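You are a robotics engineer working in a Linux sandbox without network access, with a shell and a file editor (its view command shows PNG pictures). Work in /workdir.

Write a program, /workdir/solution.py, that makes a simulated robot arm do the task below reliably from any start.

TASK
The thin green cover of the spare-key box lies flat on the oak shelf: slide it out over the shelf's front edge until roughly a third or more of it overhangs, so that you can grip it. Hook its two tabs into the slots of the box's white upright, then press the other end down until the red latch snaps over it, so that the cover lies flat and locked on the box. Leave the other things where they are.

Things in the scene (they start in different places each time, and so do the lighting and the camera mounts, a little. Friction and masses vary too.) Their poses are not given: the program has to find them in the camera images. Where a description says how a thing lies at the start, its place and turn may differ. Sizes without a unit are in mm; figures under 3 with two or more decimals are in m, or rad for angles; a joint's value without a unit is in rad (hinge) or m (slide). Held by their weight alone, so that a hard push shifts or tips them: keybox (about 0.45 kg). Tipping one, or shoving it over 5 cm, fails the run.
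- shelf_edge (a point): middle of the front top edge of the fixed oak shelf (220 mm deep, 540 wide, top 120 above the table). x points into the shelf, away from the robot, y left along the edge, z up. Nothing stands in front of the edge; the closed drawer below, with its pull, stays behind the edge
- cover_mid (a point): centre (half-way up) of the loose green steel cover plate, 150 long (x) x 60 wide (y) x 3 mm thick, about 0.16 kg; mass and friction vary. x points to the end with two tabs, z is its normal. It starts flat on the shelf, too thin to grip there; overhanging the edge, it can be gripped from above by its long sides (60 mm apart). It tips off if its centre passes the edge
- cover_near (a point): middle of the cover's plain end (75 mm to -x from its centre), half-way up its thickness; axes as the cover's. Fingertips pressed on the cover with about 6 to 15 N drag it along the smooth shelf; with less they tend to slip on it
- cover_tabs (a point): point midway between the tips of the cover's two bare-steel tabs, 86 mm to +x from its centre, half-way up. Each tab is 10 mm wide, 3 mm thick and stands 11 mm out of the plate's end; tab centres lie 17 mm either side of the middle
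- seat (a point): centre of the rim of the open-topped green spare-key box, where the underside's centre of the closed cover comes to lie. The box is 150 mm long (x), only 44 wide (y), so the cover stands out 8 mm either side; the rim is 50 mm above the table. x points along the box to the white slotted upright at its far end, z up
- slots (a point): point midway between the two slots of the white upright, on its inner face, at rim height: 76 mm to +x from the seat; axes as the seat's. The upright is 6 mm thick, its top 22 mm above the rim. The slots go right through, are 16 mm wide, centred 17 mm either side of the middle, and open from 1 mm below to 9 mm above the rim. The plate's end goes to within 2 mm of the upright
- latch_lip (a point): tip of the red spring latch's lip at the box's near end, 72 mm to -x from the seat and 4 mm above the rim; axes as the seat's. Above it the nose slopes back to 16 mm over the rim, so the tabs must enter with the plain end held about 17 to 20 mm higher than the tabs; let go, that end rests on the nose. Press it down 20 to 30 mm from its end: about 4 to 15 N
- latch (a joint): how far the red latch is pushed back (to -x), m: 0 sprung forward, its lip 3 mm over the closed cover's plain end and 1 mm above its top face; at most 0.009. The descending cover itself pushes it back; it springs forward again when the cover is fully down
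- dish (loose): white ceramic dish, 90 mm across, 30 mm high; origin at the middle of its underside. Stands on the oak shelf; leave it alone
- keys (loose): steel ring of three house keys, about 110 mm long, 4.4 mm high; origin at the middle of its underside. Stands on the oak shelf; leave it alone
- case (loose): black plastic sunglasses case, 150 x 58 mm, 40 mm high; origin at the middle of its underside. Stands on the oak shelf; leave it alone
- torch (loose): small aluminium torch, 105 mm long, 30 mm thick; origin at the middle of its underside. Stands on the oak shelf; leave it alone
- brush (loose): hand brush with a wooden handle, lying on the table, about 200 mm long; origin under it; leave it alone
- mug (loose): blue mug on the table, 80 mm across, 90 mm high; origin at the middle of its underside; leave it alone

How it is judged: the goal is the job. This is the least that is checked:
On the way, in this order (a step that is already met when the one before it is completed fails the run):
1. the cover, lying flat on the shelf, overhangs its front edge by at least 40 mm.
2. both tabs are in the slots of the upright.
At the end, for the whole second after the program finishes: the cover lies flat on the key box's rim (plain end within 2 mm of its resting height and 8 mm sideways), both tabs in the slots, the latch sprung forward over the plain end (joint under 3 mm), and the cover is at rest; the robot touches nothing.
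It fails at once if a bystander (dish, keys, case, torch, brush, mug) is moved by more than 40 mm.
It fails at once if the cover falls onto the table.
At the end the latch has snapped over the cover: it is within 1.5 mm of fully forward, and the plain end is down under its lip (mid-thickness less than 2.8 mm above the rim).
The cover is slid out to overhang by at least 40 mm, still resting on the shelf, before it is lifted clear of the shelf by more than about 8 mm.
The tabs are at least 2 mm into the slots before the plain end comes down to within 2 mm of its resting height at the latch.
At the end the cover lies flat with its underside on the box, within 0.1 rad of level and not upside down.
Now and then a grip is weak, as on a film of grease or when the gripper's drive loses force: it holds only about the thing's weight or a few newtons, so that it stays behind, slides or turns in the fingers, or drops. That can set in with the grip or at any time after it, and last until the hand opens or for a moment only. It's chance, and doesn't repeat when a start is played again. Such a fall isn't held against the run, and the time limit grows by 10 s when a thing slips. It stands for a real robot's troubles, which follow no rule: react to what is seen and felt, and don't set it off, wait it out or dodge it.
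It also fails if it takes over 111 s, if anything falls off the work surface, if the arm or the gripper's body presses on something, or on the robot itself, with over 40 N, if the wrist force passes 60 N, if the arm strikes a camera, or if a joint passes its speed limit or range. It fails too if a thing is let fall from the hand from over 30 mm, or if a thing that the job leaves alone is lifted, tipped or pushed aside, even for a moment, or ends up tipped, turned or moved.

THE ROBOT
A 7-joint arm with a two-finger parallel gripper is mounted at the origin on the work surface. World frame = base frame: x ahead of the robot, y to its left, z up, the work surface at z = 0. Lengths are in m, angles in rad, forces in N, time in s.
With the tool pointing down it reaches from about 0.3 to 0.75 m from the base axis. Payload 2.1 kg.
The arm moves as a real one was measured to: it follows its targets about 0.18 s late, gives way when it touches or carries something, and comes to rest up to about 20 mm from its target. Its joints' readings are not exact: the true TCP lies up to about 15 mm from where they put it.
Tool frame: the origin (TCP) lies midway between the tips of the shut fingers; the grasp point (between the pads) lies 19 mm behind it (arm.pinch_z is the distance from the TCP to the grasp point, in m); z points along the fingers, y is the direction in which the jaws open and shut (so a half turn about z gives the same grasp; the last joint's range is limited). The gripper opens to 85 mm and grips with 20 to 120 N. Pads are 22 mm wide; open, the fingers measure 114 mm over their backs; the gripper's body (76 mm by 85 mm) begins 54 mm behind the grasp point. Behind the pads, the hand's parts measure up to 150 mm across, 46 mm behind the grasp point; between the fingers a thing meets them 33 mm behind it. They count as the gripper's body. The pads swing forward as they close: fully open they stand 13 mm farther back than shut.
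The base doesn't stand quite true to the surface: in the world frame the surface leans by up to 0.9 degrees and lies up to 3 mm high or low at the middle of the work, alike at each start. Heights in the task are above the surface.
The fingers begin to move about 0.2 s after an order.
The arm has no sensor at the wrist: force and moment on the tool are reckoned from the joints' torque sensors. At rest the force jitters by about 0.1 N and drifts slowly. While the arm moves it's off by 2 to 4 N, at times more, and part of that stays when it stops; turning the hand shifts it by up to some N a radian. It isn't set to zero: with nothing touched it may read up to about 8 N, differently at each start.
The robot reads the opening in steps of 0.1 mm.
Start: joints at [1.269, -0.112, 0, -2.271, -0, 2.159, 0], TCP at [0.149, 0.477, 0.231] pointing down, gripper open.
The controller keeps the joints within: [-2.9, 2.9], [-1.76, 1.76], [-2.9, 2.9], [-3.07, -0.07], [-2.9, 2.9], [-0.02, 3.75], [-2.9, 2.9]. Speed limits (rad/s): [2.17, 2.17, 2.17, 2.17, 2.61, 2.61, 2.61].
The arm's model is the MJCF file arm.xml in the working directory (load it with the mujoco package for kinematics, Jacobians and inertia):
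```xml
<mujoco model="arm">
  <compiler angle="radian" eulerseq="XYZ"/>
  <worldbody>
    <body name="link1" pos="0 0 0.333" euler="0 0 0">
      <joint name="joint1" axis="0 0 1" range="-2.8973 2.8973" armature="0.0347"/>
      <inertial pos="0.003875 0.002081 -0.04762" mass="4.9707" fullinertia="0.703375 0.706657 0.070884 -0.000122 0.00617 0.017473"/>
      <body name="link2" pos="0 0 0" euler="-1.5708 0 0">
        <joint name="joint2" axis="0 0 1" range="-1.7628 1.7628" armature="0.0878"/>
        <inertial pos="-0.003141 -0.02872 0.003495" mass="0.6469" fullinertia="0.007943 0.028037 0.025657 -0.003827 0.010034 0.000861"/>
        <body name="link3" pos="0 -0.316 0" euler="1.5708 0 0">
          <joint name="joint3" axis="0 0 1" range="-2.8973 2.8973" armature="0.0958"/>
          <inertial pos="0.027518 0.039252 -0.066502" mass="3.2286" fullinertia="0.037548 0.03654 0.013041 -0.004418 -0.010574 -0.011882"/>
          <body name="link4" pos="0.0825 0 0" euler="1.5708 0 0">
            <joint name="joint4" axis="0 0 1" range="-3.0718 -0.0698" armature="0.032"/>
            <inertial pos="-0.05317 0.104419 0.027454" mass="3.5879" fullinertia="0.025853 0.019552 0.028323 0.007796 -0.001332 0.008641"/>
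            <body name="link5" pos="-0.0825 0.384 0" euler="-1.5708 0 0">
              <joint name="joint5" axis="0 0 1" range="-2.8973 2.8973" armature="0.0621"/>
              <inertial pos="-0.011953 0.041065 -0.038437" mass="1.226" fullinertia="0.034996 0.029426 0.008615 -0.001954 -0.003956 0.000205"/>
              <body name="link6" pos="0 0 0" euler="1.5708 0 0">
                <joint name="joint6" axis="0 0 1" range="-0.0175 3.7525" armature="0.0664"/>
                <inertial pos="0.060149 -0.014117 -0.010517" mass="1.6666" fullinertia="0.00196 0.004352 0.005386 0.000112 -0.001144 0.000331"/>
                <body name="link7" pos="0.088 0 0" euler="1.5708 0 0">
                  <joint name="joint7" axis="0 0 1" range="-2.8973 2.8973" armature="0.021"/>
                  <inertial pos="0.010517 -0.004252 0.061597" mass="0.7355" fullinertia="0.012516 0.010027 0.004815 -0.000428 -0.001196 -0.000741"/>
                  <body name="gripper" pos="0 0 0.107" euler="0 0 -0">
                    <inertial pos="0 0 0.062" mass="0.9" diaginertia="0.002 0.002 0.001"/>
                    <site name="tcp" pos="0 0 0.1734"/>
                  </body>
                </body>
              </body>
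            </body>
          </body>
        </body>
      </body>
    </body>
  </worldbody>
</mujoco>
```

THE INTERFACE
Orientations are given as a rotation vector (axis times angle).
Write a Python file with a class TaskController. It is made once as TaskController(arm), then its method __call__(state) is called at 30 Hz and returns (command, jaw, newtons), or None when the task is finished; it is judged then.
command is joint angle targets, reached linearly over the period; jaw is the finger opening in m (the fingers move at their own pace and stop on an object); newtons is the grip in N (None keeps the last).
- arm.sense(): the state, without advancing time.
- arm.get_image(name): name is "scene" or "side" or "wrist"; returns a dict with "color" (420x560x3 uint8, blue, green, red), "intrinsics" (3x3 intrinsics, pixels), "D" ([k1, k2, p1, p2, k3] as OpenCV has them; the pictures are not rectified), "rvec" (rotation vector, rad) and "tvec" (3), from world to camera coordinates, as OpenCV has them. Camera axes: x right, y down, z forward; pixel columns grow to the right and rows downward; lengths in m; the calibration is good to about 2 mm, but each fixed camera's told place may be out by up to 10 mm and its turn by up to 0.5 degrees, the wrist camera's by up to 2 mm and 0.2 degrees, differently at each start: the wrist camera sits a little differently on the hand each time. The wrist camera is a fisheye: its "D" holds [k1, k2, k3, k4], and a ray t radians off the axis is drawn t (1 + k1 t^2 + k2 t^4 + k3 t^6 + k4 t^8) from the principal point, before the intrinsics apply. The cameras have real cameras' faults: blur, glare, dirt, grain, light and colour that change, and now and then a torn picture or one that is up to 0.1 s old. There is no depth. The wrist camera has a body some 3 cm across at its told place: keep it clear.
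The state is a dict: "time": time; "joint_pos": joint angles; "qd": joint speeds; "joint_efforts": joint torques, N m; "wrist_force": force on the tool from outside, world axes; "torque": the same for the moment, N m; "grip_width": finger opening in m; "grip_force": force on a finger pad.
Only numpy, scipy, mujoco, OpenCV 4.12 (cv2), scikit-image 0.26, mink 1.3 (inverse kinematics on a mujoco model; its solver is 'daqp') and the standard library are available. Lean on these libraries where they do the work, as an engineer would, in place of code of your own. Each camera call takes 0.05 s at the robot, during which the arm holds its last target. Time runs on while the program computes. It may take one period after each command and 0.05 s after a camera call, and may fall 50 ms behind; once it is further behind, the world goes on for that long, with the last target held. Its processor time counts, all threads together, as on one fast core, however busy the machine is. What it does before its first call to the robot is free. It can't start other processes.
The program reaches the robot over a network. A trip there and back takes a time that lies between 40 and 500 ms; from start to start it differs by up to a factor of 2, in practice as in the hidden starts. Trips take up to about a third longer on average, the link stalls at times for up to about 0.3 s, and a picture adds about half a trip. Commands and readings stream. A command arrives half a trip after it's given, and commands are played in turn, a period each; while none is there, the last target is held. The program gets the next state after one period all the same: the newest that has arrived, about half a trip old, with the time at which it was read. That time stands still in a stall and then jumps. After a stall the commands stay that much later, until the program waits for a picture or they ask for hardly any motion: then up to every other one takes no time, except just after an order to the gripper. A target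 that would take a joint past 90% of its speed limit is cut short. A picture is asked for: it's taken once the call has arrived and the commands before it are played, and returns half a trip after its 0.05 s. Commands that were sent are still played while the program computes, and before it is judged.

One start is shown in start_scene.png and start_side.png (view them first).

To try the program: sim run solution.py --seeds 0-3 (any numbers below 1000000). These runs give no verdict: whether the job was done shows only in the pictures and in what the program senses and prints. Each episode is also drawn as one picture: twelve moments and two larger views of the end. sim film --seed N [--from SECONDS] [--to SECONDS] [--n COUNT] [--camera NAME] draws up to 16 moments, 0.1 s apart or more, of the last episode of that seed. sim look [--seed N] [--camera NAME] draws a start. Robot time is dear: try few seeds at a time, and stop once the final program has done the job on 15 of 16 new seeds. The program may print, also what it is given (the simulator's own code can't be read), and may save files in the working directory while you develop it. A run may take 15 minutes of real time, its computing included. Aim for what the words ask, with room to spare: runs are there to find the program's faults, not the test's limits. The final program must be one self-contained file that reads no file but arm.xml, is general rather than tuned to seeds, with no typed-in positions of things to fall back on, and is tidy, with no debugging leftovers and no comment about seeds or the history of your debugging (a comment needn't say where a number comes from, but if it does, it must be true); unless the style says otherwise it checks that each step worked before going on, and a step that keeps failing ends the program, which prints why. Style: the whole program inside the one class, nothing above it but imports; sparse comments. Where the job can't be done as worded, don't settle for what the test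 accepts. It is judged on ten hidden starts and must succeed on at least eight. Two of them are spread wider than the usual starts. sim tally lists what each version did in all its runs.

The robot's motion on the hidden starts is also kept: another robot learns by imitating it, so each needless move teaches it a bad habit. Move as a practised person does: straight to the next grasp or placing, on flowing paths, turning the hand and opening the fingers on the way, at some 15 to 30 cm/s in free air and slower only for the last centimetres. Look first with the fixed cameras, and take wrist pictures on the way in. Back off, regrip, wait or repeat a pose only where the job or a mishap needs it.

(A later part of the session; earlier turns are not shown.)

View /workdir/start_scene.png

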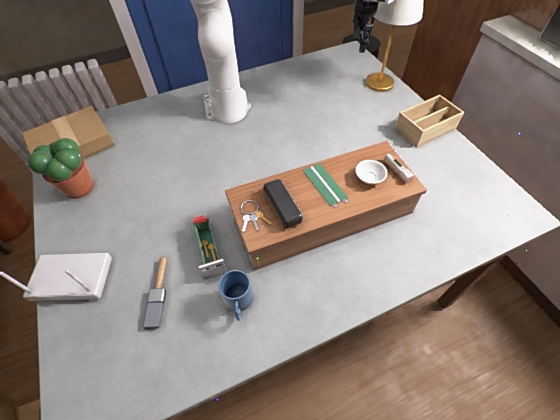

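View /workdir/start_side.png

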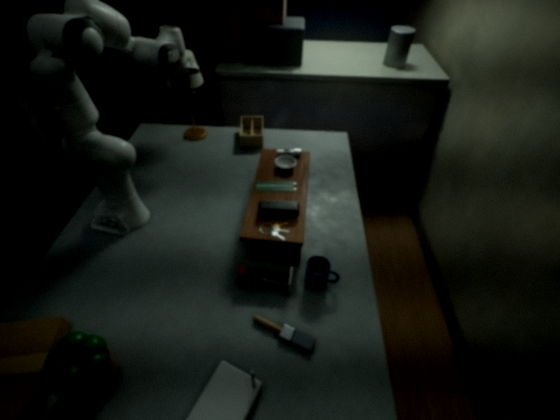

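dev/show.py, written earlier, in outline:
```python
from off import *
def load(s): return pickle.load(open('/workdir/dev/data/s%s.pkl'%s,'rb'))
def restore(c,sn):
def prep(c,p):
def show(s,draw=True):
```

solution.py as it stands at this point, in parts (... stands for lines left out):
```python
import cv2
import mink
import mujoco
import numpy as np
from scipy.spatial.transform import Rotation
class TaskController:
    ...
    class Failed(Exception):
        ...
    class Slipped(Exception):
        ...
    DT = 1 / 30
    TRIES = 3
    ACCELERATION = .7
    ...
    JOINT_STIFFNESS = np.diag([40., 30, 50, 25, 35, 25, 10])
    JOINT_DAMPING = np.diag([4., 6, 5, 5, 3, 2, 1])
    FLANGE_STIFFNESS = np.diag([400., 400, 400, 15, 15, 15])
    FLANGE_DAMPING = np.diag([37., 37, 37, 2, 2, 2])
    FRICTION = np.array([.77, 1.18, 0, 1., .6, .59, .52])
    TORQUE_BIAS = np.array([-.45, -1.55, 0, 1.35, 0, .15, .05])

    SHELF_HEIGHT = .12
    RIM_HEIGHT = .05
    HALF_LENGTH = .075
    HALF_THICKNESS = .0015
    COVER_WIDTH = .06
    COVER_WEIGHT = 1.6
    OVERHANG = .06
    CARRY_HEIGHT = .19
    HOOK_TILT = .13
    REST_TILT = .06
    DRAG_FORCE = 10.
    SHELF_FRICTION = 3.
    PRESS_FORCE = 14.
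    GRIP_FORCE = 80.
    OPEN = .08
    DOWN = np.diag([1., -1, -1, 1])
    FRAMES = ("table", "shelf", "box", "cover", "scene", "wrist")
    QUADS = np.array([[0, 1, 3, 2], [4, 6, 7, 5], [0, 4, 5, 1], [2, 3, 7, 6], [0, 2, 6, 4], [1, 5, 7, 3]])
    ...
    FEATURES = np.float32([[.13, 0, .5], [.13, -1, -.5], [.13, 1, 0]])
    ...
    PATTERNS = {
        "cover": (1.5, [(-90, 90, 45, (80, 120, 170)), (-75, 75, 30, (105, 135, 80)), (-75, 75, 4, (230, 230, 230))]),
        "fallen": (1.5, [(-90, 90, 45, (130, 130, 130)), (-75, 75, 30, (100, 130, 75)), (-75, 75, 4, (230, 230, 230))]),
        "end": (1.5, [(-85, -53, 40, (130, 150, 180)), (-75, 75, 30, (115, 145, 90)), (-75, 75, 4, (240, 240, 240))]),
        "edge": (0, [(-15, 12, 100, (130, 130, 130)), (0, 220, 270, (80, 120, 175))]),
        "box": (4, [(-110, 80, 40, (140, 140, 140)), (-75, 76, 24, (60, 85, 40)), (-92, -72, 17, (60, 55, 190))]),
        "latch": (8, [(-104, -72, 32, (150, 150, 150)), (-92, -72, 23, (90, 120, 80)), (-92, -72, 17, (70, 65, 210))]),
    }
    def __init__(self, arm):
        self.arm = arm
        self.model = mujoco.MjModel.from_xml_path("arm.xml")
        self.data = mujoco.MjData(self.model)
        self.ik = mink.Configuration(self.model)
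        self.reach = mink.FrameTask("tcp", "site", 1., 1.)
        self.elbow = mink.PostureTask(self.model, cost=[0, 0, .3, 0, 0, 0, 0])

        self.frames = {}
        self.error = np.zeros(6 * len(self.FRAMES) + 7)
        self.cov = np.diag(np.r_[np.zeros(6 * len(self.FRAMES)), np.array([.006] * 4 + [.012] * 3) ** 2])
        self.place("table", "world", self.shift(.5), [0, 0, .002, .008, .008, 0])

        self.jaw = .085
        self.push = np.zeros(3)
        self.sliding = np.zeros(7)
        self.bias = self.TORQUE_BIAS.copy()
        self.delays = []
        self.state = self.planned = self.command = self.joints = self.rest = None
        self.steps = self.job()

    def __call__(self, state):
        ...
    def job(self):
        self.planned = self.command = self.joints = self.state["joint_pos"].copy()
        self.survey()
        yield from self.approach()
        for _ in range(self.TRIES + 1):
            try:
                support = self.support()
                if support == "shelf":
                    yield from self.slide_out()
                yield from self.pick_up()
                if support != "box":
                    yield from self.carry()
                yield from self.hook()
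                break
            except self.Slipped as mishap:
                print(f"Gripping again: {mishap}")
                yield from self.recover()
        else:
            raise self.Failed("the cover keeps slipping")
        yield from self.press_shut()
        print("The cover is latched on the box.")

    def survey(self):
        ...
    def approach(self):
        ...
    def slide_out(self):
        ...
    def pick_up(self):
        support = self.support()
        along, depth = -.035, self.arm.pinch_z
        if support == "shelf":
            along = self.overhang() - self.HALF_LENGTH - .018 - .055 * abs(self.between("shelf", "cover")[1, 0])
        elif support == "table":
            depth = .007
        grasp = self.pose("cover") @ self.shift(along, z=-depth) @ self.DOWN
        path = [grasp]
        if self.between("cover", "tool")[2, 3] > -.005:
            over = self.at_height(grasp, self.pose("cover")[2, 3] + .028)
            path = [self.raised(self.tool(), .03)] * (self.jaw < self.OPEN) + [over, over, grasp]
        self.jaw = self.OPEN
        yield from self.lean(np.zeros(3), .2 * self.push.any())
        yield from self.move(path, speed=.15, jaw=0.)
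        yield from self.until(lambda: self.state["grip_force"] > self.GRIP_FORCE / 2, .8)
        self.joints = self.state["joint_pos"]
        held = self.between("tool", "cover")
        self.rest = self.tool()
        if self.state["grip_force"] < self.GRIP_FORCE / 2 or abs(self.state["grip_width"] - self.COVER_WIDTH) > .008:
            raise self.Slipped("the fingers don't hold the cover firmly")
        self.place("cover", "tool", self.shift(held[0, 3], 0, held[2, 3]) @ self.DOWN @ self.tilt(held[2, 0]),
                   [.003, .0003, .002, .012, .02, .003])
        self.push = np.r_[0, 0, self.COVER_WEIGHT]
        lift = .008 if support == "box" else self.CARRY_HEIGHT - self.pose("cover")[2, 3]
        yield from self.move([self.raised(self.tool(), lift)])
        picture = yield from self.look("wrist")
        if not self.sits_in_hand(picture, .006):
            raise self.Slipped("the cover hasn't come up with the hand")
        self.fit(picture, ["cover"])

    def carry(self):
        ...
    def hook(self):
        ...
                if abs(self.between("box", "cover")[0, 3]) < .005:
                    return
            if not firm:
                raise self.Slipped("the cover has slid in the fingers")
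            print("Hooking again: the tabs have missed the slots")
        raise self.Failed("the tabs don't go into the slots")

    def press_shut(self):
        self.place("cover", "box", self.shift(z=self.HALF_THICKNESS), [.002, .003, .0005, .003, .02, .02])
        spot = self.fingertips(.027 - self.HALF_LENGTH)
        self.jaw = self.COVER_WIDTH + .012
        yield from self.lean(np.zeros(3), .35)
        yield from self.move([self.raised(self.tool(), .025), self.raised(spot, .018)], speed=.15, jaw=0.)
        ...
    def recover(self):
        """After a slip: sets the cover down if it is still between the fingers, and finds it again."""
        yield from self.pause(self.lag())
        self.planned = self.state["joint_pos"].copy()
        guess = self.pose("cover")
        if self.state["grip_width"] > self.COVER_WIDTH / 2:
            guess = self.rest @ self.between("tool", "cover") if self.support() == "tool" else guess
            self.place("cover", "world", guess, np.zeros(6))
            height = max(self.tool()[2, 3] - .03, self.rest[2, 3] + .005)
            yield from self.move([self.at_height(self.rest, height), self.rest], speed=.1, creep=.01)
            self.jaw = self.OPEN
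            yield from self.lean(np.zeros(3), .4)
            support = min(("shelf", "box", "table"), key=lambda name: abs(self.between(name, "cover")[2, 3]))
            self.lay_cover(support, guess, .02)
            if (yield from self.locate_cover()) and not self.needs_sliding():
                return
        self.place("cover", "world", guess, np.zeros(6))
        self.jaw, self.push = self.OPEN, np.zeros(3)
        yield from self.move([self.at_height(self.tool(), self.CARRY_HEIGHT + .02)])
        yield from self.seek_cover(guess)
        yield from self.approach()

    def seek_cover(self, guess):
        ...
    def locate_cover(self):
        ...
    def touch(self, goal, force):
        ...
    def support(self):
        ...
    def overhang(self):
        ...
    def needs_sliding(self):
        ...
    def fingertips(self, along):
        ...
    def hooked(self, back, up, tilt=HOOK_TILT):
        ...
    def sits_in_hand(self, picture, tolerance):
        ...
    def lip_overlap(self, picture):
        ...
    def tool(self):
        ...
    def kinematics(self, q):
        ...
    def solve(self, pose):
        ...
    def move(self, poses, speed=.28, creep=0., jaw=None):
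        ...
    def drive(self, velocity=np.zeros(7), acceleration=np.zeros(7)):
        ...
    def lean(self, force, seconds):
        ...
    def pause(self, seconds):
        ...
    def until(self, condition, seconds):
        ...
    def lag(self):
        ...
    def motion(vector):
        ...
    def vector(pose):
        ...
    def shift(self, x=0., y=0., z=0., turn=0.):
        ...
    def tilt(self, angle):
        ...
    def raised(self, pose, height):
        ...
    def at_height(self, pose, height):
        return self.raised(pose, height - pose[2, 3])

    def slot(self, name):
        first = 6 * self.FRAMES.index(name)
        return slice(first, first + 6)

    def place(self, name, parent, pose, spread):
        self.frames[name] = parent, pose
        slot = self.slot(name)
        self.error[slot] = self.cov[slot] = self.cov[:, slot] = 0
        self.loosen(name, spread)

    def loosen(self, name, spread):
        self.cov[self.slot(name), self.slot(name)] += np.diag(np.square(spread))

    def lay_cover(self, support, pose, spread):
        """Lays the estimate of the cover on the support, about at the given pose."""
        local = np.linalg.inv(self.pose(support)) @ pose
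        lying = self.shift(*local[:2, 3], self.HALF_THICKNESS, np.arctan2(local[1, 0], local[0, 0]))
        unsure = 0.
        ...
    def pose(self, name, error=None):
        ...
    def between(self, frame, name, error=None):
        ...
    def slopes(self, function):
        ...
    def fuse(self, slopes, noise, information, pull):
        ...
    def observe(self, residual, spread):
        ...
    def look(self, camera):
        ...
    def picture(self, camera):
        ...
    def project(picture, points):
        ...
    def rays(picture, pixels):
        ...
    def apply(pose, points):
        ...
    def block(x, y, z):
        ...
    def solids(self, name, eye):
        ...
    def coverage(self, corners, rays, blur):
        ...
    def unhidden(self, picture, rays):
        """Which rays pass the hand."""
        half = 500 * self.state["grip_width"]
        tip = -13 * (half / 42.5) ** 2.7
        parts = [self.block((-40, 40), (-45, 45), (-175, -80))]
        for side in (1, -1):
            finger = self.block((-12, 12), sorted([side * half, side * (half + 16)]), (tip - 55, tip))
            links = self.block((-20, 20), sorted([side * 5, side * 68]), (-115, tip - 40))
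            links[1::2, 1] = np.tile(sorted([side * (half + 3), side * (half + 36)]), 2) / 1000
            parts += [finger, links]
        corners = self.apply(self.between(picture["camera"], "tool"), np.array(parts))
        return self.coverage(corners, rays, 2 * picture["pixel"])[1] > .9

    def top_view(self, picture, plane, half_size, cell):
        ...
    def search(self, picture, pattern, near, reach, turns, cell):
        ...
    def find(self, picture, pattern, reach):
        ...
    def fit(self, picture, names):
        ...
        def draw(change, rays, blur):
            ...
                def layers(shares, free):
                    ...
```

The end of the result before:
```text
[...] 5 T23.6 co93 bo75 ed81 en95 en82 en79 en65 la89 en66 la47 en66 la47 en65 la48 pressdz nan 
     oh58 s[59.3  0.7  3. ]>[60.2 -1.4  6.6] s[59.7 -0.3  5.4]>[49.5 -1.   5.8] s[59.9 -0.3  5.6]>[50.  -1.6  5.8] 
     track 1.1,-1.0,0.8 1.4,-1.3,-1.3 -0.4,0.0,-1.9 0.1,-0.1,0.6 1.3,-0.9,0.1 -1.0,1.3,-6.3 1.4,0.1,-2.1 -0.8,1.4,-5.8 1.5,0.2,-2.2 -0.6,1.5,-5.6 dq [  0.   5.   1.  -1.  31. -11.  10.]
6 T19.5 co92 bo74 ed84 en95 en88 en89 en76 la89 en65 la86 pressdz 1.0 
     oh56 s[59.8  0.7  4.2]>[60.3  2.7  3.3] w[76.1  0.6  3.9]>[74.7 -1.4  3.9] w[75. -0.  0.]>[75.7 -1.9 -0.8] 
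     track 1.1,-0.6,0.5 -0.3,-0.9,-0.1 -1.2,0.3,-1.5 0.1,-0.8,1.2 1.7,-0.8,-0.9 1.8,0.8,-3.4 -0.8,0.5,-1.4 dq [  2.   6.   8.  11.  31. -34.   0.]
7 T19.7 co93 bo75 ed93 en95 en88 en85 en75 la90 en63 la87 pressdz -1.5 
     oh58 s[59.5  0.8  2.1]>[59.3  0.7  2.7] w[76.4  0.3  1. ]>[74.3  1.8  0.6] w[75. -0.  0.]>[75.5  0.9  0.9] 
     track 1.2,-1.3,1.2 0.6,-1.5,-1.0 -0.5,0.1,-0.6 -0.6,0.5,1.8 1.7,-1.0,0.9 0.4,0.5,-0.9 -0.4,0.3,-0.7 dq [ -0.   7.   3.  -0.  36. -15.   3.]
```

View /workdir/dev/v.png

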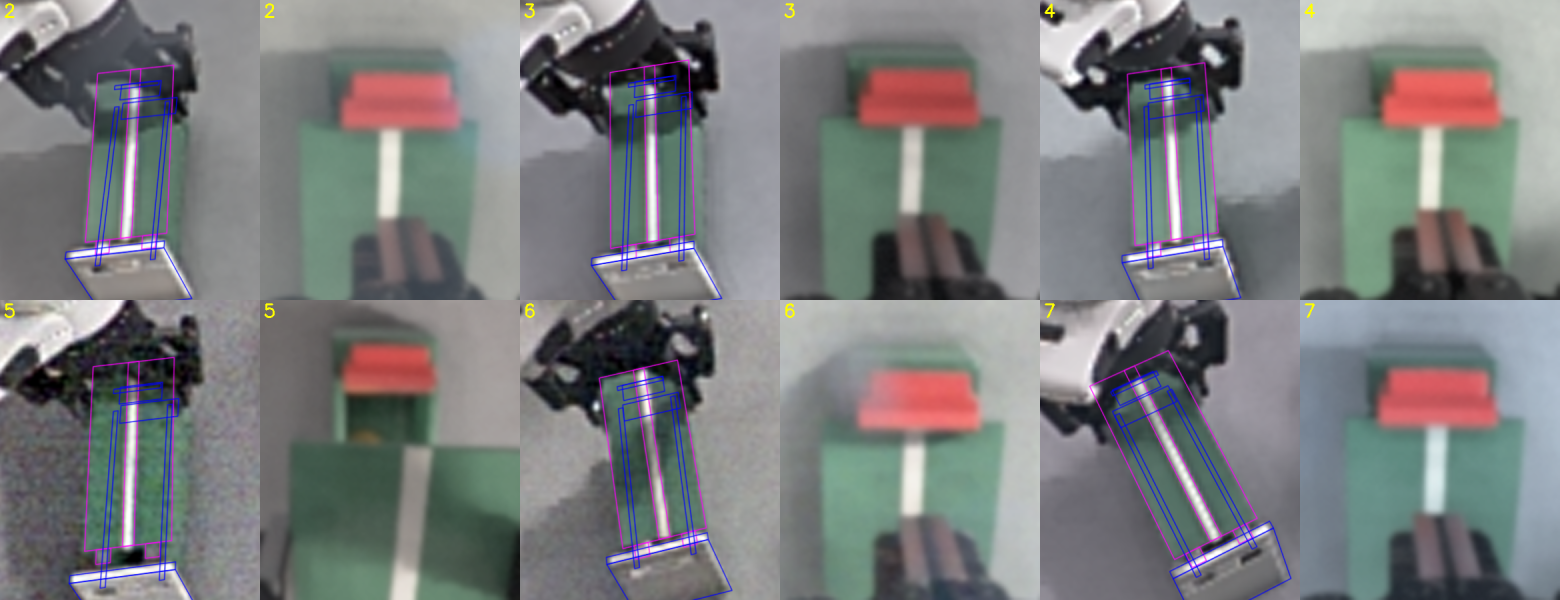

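```bash
cd /workdir/dev; python show.py 5 10 18
```

View /workdir/dev/w.png

```text
t=0.4 scene  track [0. 0. 0. 0. 0. 0.]
      search cover 0.93
      search box 0.75
      search edge 0.81
      fit ['cover', 'shelf'] True [-194.4  479.2  108.5    3.1    3.8 1369. ] -> [-194.9  479.5  108.5    3.7    1.3 1386.3] oh -12.8
      fit ['box'] True [-716.   561.9  181.8    3.8    1.1 1469. ] -> [-714.9  570.4  180.2    1.7   -4.3 1542.6] 
t=4.2 wrist approach/locate_cover/look/pause track [ 1.1 -1.   0.8  3.2 -0.   2.3]
      search end 0.95
      find ['cover'] True [-8.8  0.8 70.7 -3.2  0.  -2.3] -> [-5.   1.8 70.  -2.6  3.6 -1.7] 
      fit ['cover', 'shelf'] True [-5.   1.8 70.  -2.6  3.6 -1.7] -> [ -4.7   1.5  66.  -10.1  13.3 -13.2] oh -13.4
t=7.4 wrist slide_out/locate_cover/look/pause track [ 1.4 -1.3 -1.3  4.5  4.7  1.8]
      search end 0.82
      find ['cover'] True [-9.4  1.4  2.8 -4.5 -4.6 -1.7] -> [-9.4  0.4  2.8 -4.5 -4.7 -1.4] 
      fit ['cover', 'shelf'] True [-9.4  0.4  2.8 -4.5 -4.7 -1.4] -> [-8.8  0.6  3.8 -6.8  8.3  4.1] oh 58.1
t=10.8 wrist pick_up/look/pause track [-0.4  0.  -1.9  0.6  0.1 -0.3]
      search end 0.79
      fit ['cover'] True [ 39.2  -0.  -18.6  -0.   -1.5   0. ] -> [ 39.6  -0.1 -17.5   4.4   0.9   2.1] 
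t=13.9 wrist carry/look/pause track [ 0.1 -0.1  0.6  3.3  1.6  0.4]
      search end 0.65
      search latch 0.89
      find ['cover'] True [64.1 -0.  99.6  3.4 -1.6 -0.4] -> [ 67.3  -0.7 101.1   2.5  -4.6  -0.3] 
      fit ['cover', 'box'] True [ 67.3  -0.7 101.1   2.5  -4.6  -0.3] -> [ 67.9  -1.4 101.2   9.4  -8.2  -2.8] 
t=15.8 scene hook/look/pause track [ 1.3 -0.9  0.1  2.6  1.9  1.4]
      fit ['cover', 'box'] True [ 59.3   0.7   3.    2.6 128.1  -1.5] -> [ 60.2  -1.4   6.6   2.5  95.8 -13.5] 
t=17.5 wrist hook/look/pause track [-1.   1.3 -6.3 -5.4  2.  -1.5]
      search end 0.66
      search latch 0.47
      find ['cover'] False [75.6 -0.8  6.6 -5.1 57.8  2. ] -> [75.6 -0.8  6.6 -5.1 57.8  2. ] 
t=18.8 scene hook/look/pause track [ 1.4  0.1 -2.1  1.5  4.6  2.7]
      fit ['cover', 'box'] True [ 59.7  -0.3   5.4   1.4 125.4  -2.6] -> [ 49.5  -1.    5.8  -0.2 114.8  -7.3] 
t=20.8 wrist hook/look/pause track [-0.8  1.4 -5.8 -5.6  2.6 -1.6]
      search end 0.66
      search latch 0.47
      find ['cover'] False [75.8 -0.9  6.1 -5.3 57.3  2.1] -> [75.8 -0.9  6.1 -5.3 57.3  2.1] 
t=22.1 scene hook/look/pause track [ 1.5  0.2 -2.2  1.5  5.1  2.6]
      fit ['cover', 'box'] True [ 59.9  -0.3   5.6   1.4 124.8  -2.6] -> [ 50.   -1.6   5.8  -1.  119.9  -7.3] 
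t=24.1 wrist hook/look/pause track [-0.6  1.5 -5.6 -5.8  2.8 -1.3]
      search end 0.65
      search latch 0.48
      find ['cover'] False [76.  -1.1  5.9 -5.5 57.1  1.9] -> [76.  -1.1  5.9 -5.5 57.1  1.9] 
dq [ 0.0002  0.0053  0.0009 -0.0006  0.0307 -0.0113  0.0099] table [ 0.      0.      0.0019 -0.006   0.0075  0.    ] scene [ 0.0005 -0.002   0.0004 -0.0002  0.0031 -0.001 ] wrist [-0.0015  0.0001 -0.0009  0.0008  0.0009 -0.0035]
```

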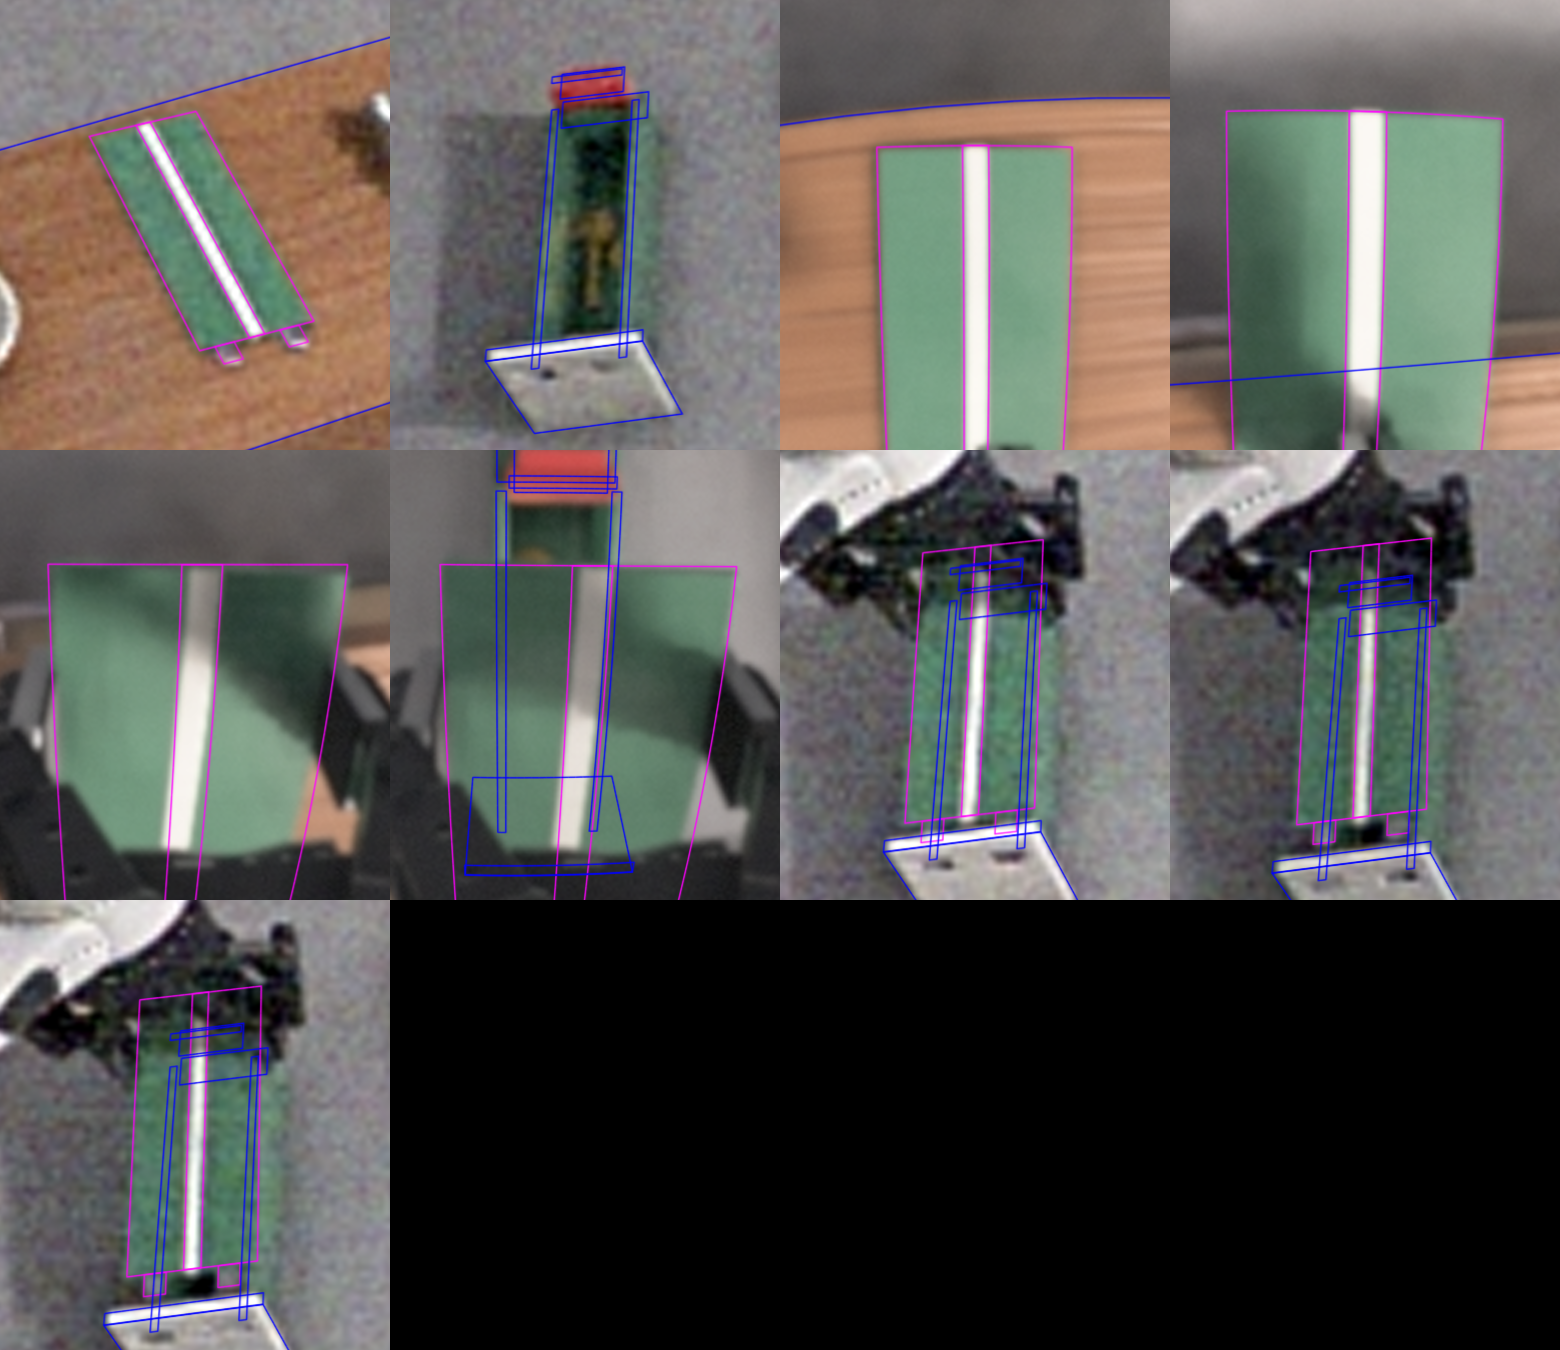

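```bash
cd /workdir; python - <<'E'
s=open('solution.py').read()
s=s.replace('''    def loosen(self, name, spread):
        self.cov[self.slot(name), self.slot(name)] += np.diag(np.square(spread))
''','''    def loosen(self, name, spread, pivot=0.):
        """Adds uncertainty to a pose; its turns are about the point `pivot` on its x axis."""
        lever = np.eye(6)
        lever[1, 5], lever[2, 4] = -pivot, pivot
        self.cov[self.slot(name), self.slot(name)] += lever @ np.diag(np.square(spread)) @ lever.T
''')
s=s.replace('''        self.place("cover", "tool", self.shift(held[0, 3], 0, held[2, 3]) @ self.DOWN @ self.tilt(held[2, 0]),
                   [.003, .0003, .002, .012, .02, .003])
''','''        self.place("cover", "tool", self.shift(y=-(held @ self.shift(along))[1, 3]) @ held)
        self.loosen("cover", [.003, .0003, .002, .012, .012, .04], along)
''')
s=s.replace("def place(self, name, parent, pose, spread):","def place(self, name, parent, pose, spread=np.zeros(6)):").replace(", guess, np.zeros(6))",", guess)")
s=s.replace("parts = [self.block((-40, 40), (-45, 45), (-175, -80))]","parts = [self.block((-40, 40), (-45, 45), (-175, -108)), self.block((-21, 21), (-45, 45), (-175, -82))]")
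s=s.replace("np.array([.006] * 4 + [.012] * 3) ** 2]","self.READING_SPREAD ** 2]").replace("    SHELF_HEIGHT =","    READING_ERROR = np.zeros(7)\n    READING_SPREAD = np.array([.006] * 4 + [.012] * 3)\n\n    SHELF_HEIGHT =",1)
s=s.replace("self.error = np.zeros(6 * len(self.FRAMES) + 7)","self.error = np.r_[np.zeros(6 * len(self.FRAMES)), self.READING_ERROR]")
open('solution.py','w').write(s)
E
cat > dev/replay.py <<'E'
from show import *
import io,contextlib
class Done(Exception):pass
class Rep(TC):
    def __init__(s,seed,**kw):
        for k,v in kw.items():setattr(s,k,v)
        s.log,ev=load(seed);s.pics=[e for e in ev if e['kind']=='picture'];super().__init__(Fake());s.state=s.log[0];s.k=0;s.out=[];s.L=[];s.draw=False;s.sc=[]
    def picture(s,cam):
        if not s.pics or s.pics[0]['pic']['camera']!=cam:raise Done
        e=s.pics.pop(0);s.arm.im=dict(e['pic'],st=e['after']['state']);s.k=e['after']['k'];s.where=s.log[s.k-1]['where'].split('/')[0] if s.k else 'survey'
        if s.k:s.planned=s.log[s.k-1]['plan']
        return super().picture(cam)
    def move(s,*a,**k):
        if k.get('jaw') is not None:s.jaw=k['jaw']
        yield
    def lean(s,f,t): s.push=np.array(f);yield
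    def pause(s,t): yield
    def until(s,cond,t):
        for i in range(s.k,len(s.log)-1):
            if s.log[i]['where'].endswith('until') and not s.log[i+1]['where'].endswith('until'):s.state=s.log[i+1];s.planned=s.state['plan'];break
        yield
    def far(s):return s.vector(s.between('box','cover')@s.shift(.075,z=-.0015))*1e3
    def search(s,p,pat,*a):
        r=super().search(p,pat,*a);s.sc.append((s.where,pat,r[1]));return r
    def fit(s,p,N,*a,**k):
        b=s.far();r=super().fit(p,N,*a,**k);s.out.append(dict(where=s.where,cam=p['camera'],N=N,b=b,a=s.far(),hand=s.vector(s.between('tool','cover')@s.DOWN)*1e3,err=s.error.copy(),sd=np.sqrt(np.diag(s.cov))))
        if s.draw:s.L.append(overlay(s,p,N))
        return r
    def run(s):
        s.msg=io.StringIO()
        with contextlib.redirect_stdout(s.msg):
            try:
                for _ in s.job():pass
            except Done:print('diverged')
            except s.Failed as e:print(e)
        return s
def seeds(A):return [s for a in A for s in(range(int(a.split('-')[0]),int(a.split('-')[-1])+1))]
def report(S,**kw):
    E=[]
    for sd in S:
        r=Rep(sd,**kw).run();h=[o for o in r.out if o['where']=='pick_up']
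        print(sd,'hand',h[-1]['hand'].round(1) if h else '',' '.join('%s%s%s'%(o['cam'][0],o['a'][:3].round(1),(o['a']-o['b'])[:3].round(1)) for o in r.out if o['where'] in('hook','press_shut')),r.msg.getvalue().strip()[:30])
        E.append(r.error)
    E=np.array(E)*1e3;np.set_printoptions(precision=1)
    print('dq\n',E[:,-7:],'\nmean',E[:,-7:].mean(0),'sd',E[:,-7:].std(0),'post',r.out[-1]['sd'][-7:]*1e3)
    for n in('table','scene','wrist'):print(n,E[:,r.slot(n)].mean(0),E[:,r.slot(n)].std(0))
if __name__=='__main__':report(seeds(sys.argv[1:]))
E
cd dev; export OMP_NUM_THREADS=1; python replay.py 2-7; python -c "
from replay import *
report(range(2,8),READING_SPREAD=np.array([.015]*4+[.04]*3))"
```

```text
2 hand [ 40.4   1.  -17.7  -6.8  -7.1  26.4] s[57.4 -0.1  1.9][-0.8  1.8  0.2] w[73.1 -2.3 -1. ][-2.2 -0.6 -0.6] w[75.8 -1.6  0.4][ 0.8 -1.6  0.4] The cover is latched on the bo
3 hand [ 35.3   0.5 -18.2  -4.9  -8.9  16.9] s[58.   0.3  1.3][-0.5  1.6 -0.7] w[73.  -1.8 -0.6][-2.4 -0.4 -1.3] w[74.6 -0.9  0.5][-0.4 -0.9  0.5] Gripping again: the cover hasn
4 hand [ 37.7   1.2 -17.7  -6.7  -6.3  32.5] s[58.5 -0.8  2.6][-0.4  1.7  0.4] w[73.5 -2.1 -0.4][-1.8 -0.4 -0.3] w[75.6 -1.8  0.8][ 0.6 -1.8  0.8] The cover is latched on the bo
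5 hand [ 39.8   1.7 -16.4 -10.9 -11.4  44.2] s[58.8 -4.7  1.4][-0.  -0.1  0.7] s[47.2 -3.7  0.6][-10.9   0.    0.4] s[47.3 -4.   0.6][-10.2  -0.9   0.2] Hooking again: the tabs have m
6 hand [ 43.2   0.8 -16.7  -7.4 -10.6  21.3] s[60.   1.7  1.1][ 0.3  3.2 -1.4] w[74.3 -2.6  1. ][-1.6 -2.3 -0.7] w[75.6 -1.8 -0.7][ 0.6 -1.8 -0.7] The cover is latched on the bo
7 hand [ 40.2   0.6 -18.3  -8.4  -4.2  16.2] s[58.9 -0.3  2. ][-0.3  1.1  0.8] w[74.2  0.1 -0. ][-1.9  0.6 -0.3] w[75.4  1.   1. ][0.4 1.  1. ] The cover is latched on the bo
dq
 [[  1.7   5.8   4.6  -4.8  34.   -7.   -2.3]
 [  0.4   9.9   3.5  -2.3  33.2  -7.8  -3.6]
 [ -0.7   6.8   4.5   0.9  33.6 -12.4  -1.6]
 [  0.7   6.8   1.6  -0.3  23.4 -10.    1.7]
 [  1.9   6.7   8.8  11.3  29.  -34.2  -0.7]
 [  0.1   7.7   3.7  -0.1  32.6 -14.6   1.1]] 
mean [  0.7   7.3   4.4   0.8  31.  -14.3  -0.9] sd [0.9 1.3 2.2 5.1 3.8 9.3 1.9] post [4.8 3.9 4.7 4.2 5.7 5.  6.5]
table [ 0.   0.   1.5 -8.5  3.1  0. ] [0.  0.  1.3 2.  4.6 0. ]
scene [-0.7  1.5 -3.1 -0.5  1.2 -3. ] [1.  2.9 3.  2.8 1.8 1.6]
wrist [-0.7  0.3 -1.7  0.3 -0.6 -0.1] [0.4 0.2 0.5 0.6 0.4 0.1]
2 hand [ 40.3   1.  -17.7 -17.1  -6.6  26.9] s[57.  -0.4  1.6][-0.4  2.5 -1.1] w[73.5 -2.3 -1. ][-2.2 -0.3 -0.5] w[75.  -1.4  0.7][ 0.  -1.4  0.7] The cover is latched on the bo
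3 hand [ 35.1   0.5 -18.2  -7.   -8.9  16.7] s[57.7  0.1  0.9][-0.4  1.7 -1.1] w[73.4 -1.9 -0.7][-2.6 -0.4 -1.2] w[74.1 -0.9  0.7][-0.9 -0.9  0.7] Gripping again: the cover hasn
4 hand [ 37.5   1.2 -17.7 -14.   -5.   33.1] s[58.1 -1.2  2. ][ 0.2  3.  -0.4] w[76.  -1.7 -0.4][0.3 0.2 0.3] w[76.4 -1.2  0.5][ 1.4 -1.2  0.5] The cover is latched on the bo
5 hand [ 39.7   1.7 -16.5 -16.4  -9.1  45.2] s[58.5 -5.   0.8][ 0.2  0.4 -0.2] s[46.9 -3.9 -0. ][-11.    0.1   0.4] s[46.9 -4.1 -0. ][-10.2  -0.9   0.2] Hooking again: the tabs have m
6 hand [ 42.9   1.1 -16.6 -26.9  -4.1  24. ] s[60.3  0.5 -0.1][ 2.6  6.2 -2.8] w[75.1 -2.3 -0.1][-1.8 -0.6 -0.4] w[75.5 -0.6 -0.1][ 0.5 -0.6 -0.1] The cover is latched on the bo
7 hand [ 40.1   0.6 -18.2  -9.4  -2.5  16.4] s[58.8 -0.4  1.7][-0.1  1.8  0.6] w[74.5  0.1 -0.2][-1.5  0.9 -0.1] w[75.   1.   1.2][0.  1.  1.2] The cover is latched on the bo
dq
 [[ -5.2   4.5   8.1 -12.9  53.3   4.  -19.8]
 [ -6.5  15.9   8.2   1.9  43.2  -7.5 -13.9]
 [-14.2   9.4  14.    2.1  40.8 -12.5 -11.5]
 [ -1.3  13.3   2.3   3.9  32.   -9.7  -5.4]
 [-19.6  24.8  27.2  29.2  52.6 -44.3 -23.8]
 [ -7.6  13.4   9.8   3.9  40.4 -13.7  -5.8]] 
mean [ -9.   13.5  11.6   4.7  43.7 -13.9 -13.4] sd [ 6.1  6.2  7.8 12.4  7.4 14.7  6.8] post [10.6  6.1 10.1  7.2  7.9  6.6  8.7]
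table [ 0.   0.   0.1 -8.2  5.3  0. ] [0.  0.  1.1 2.  3.7 0. ]
scene [ 0.1  2.  -4.8 -0.9  1.7 -3.9] [1.3 2.7 2.5 2.6 1.7 1.6]
wrist [-0.7  0.  -1.4 -0.1 -1.  -0.3] [0.4 0.1 0.4 0.4 0.5 0.2]
```

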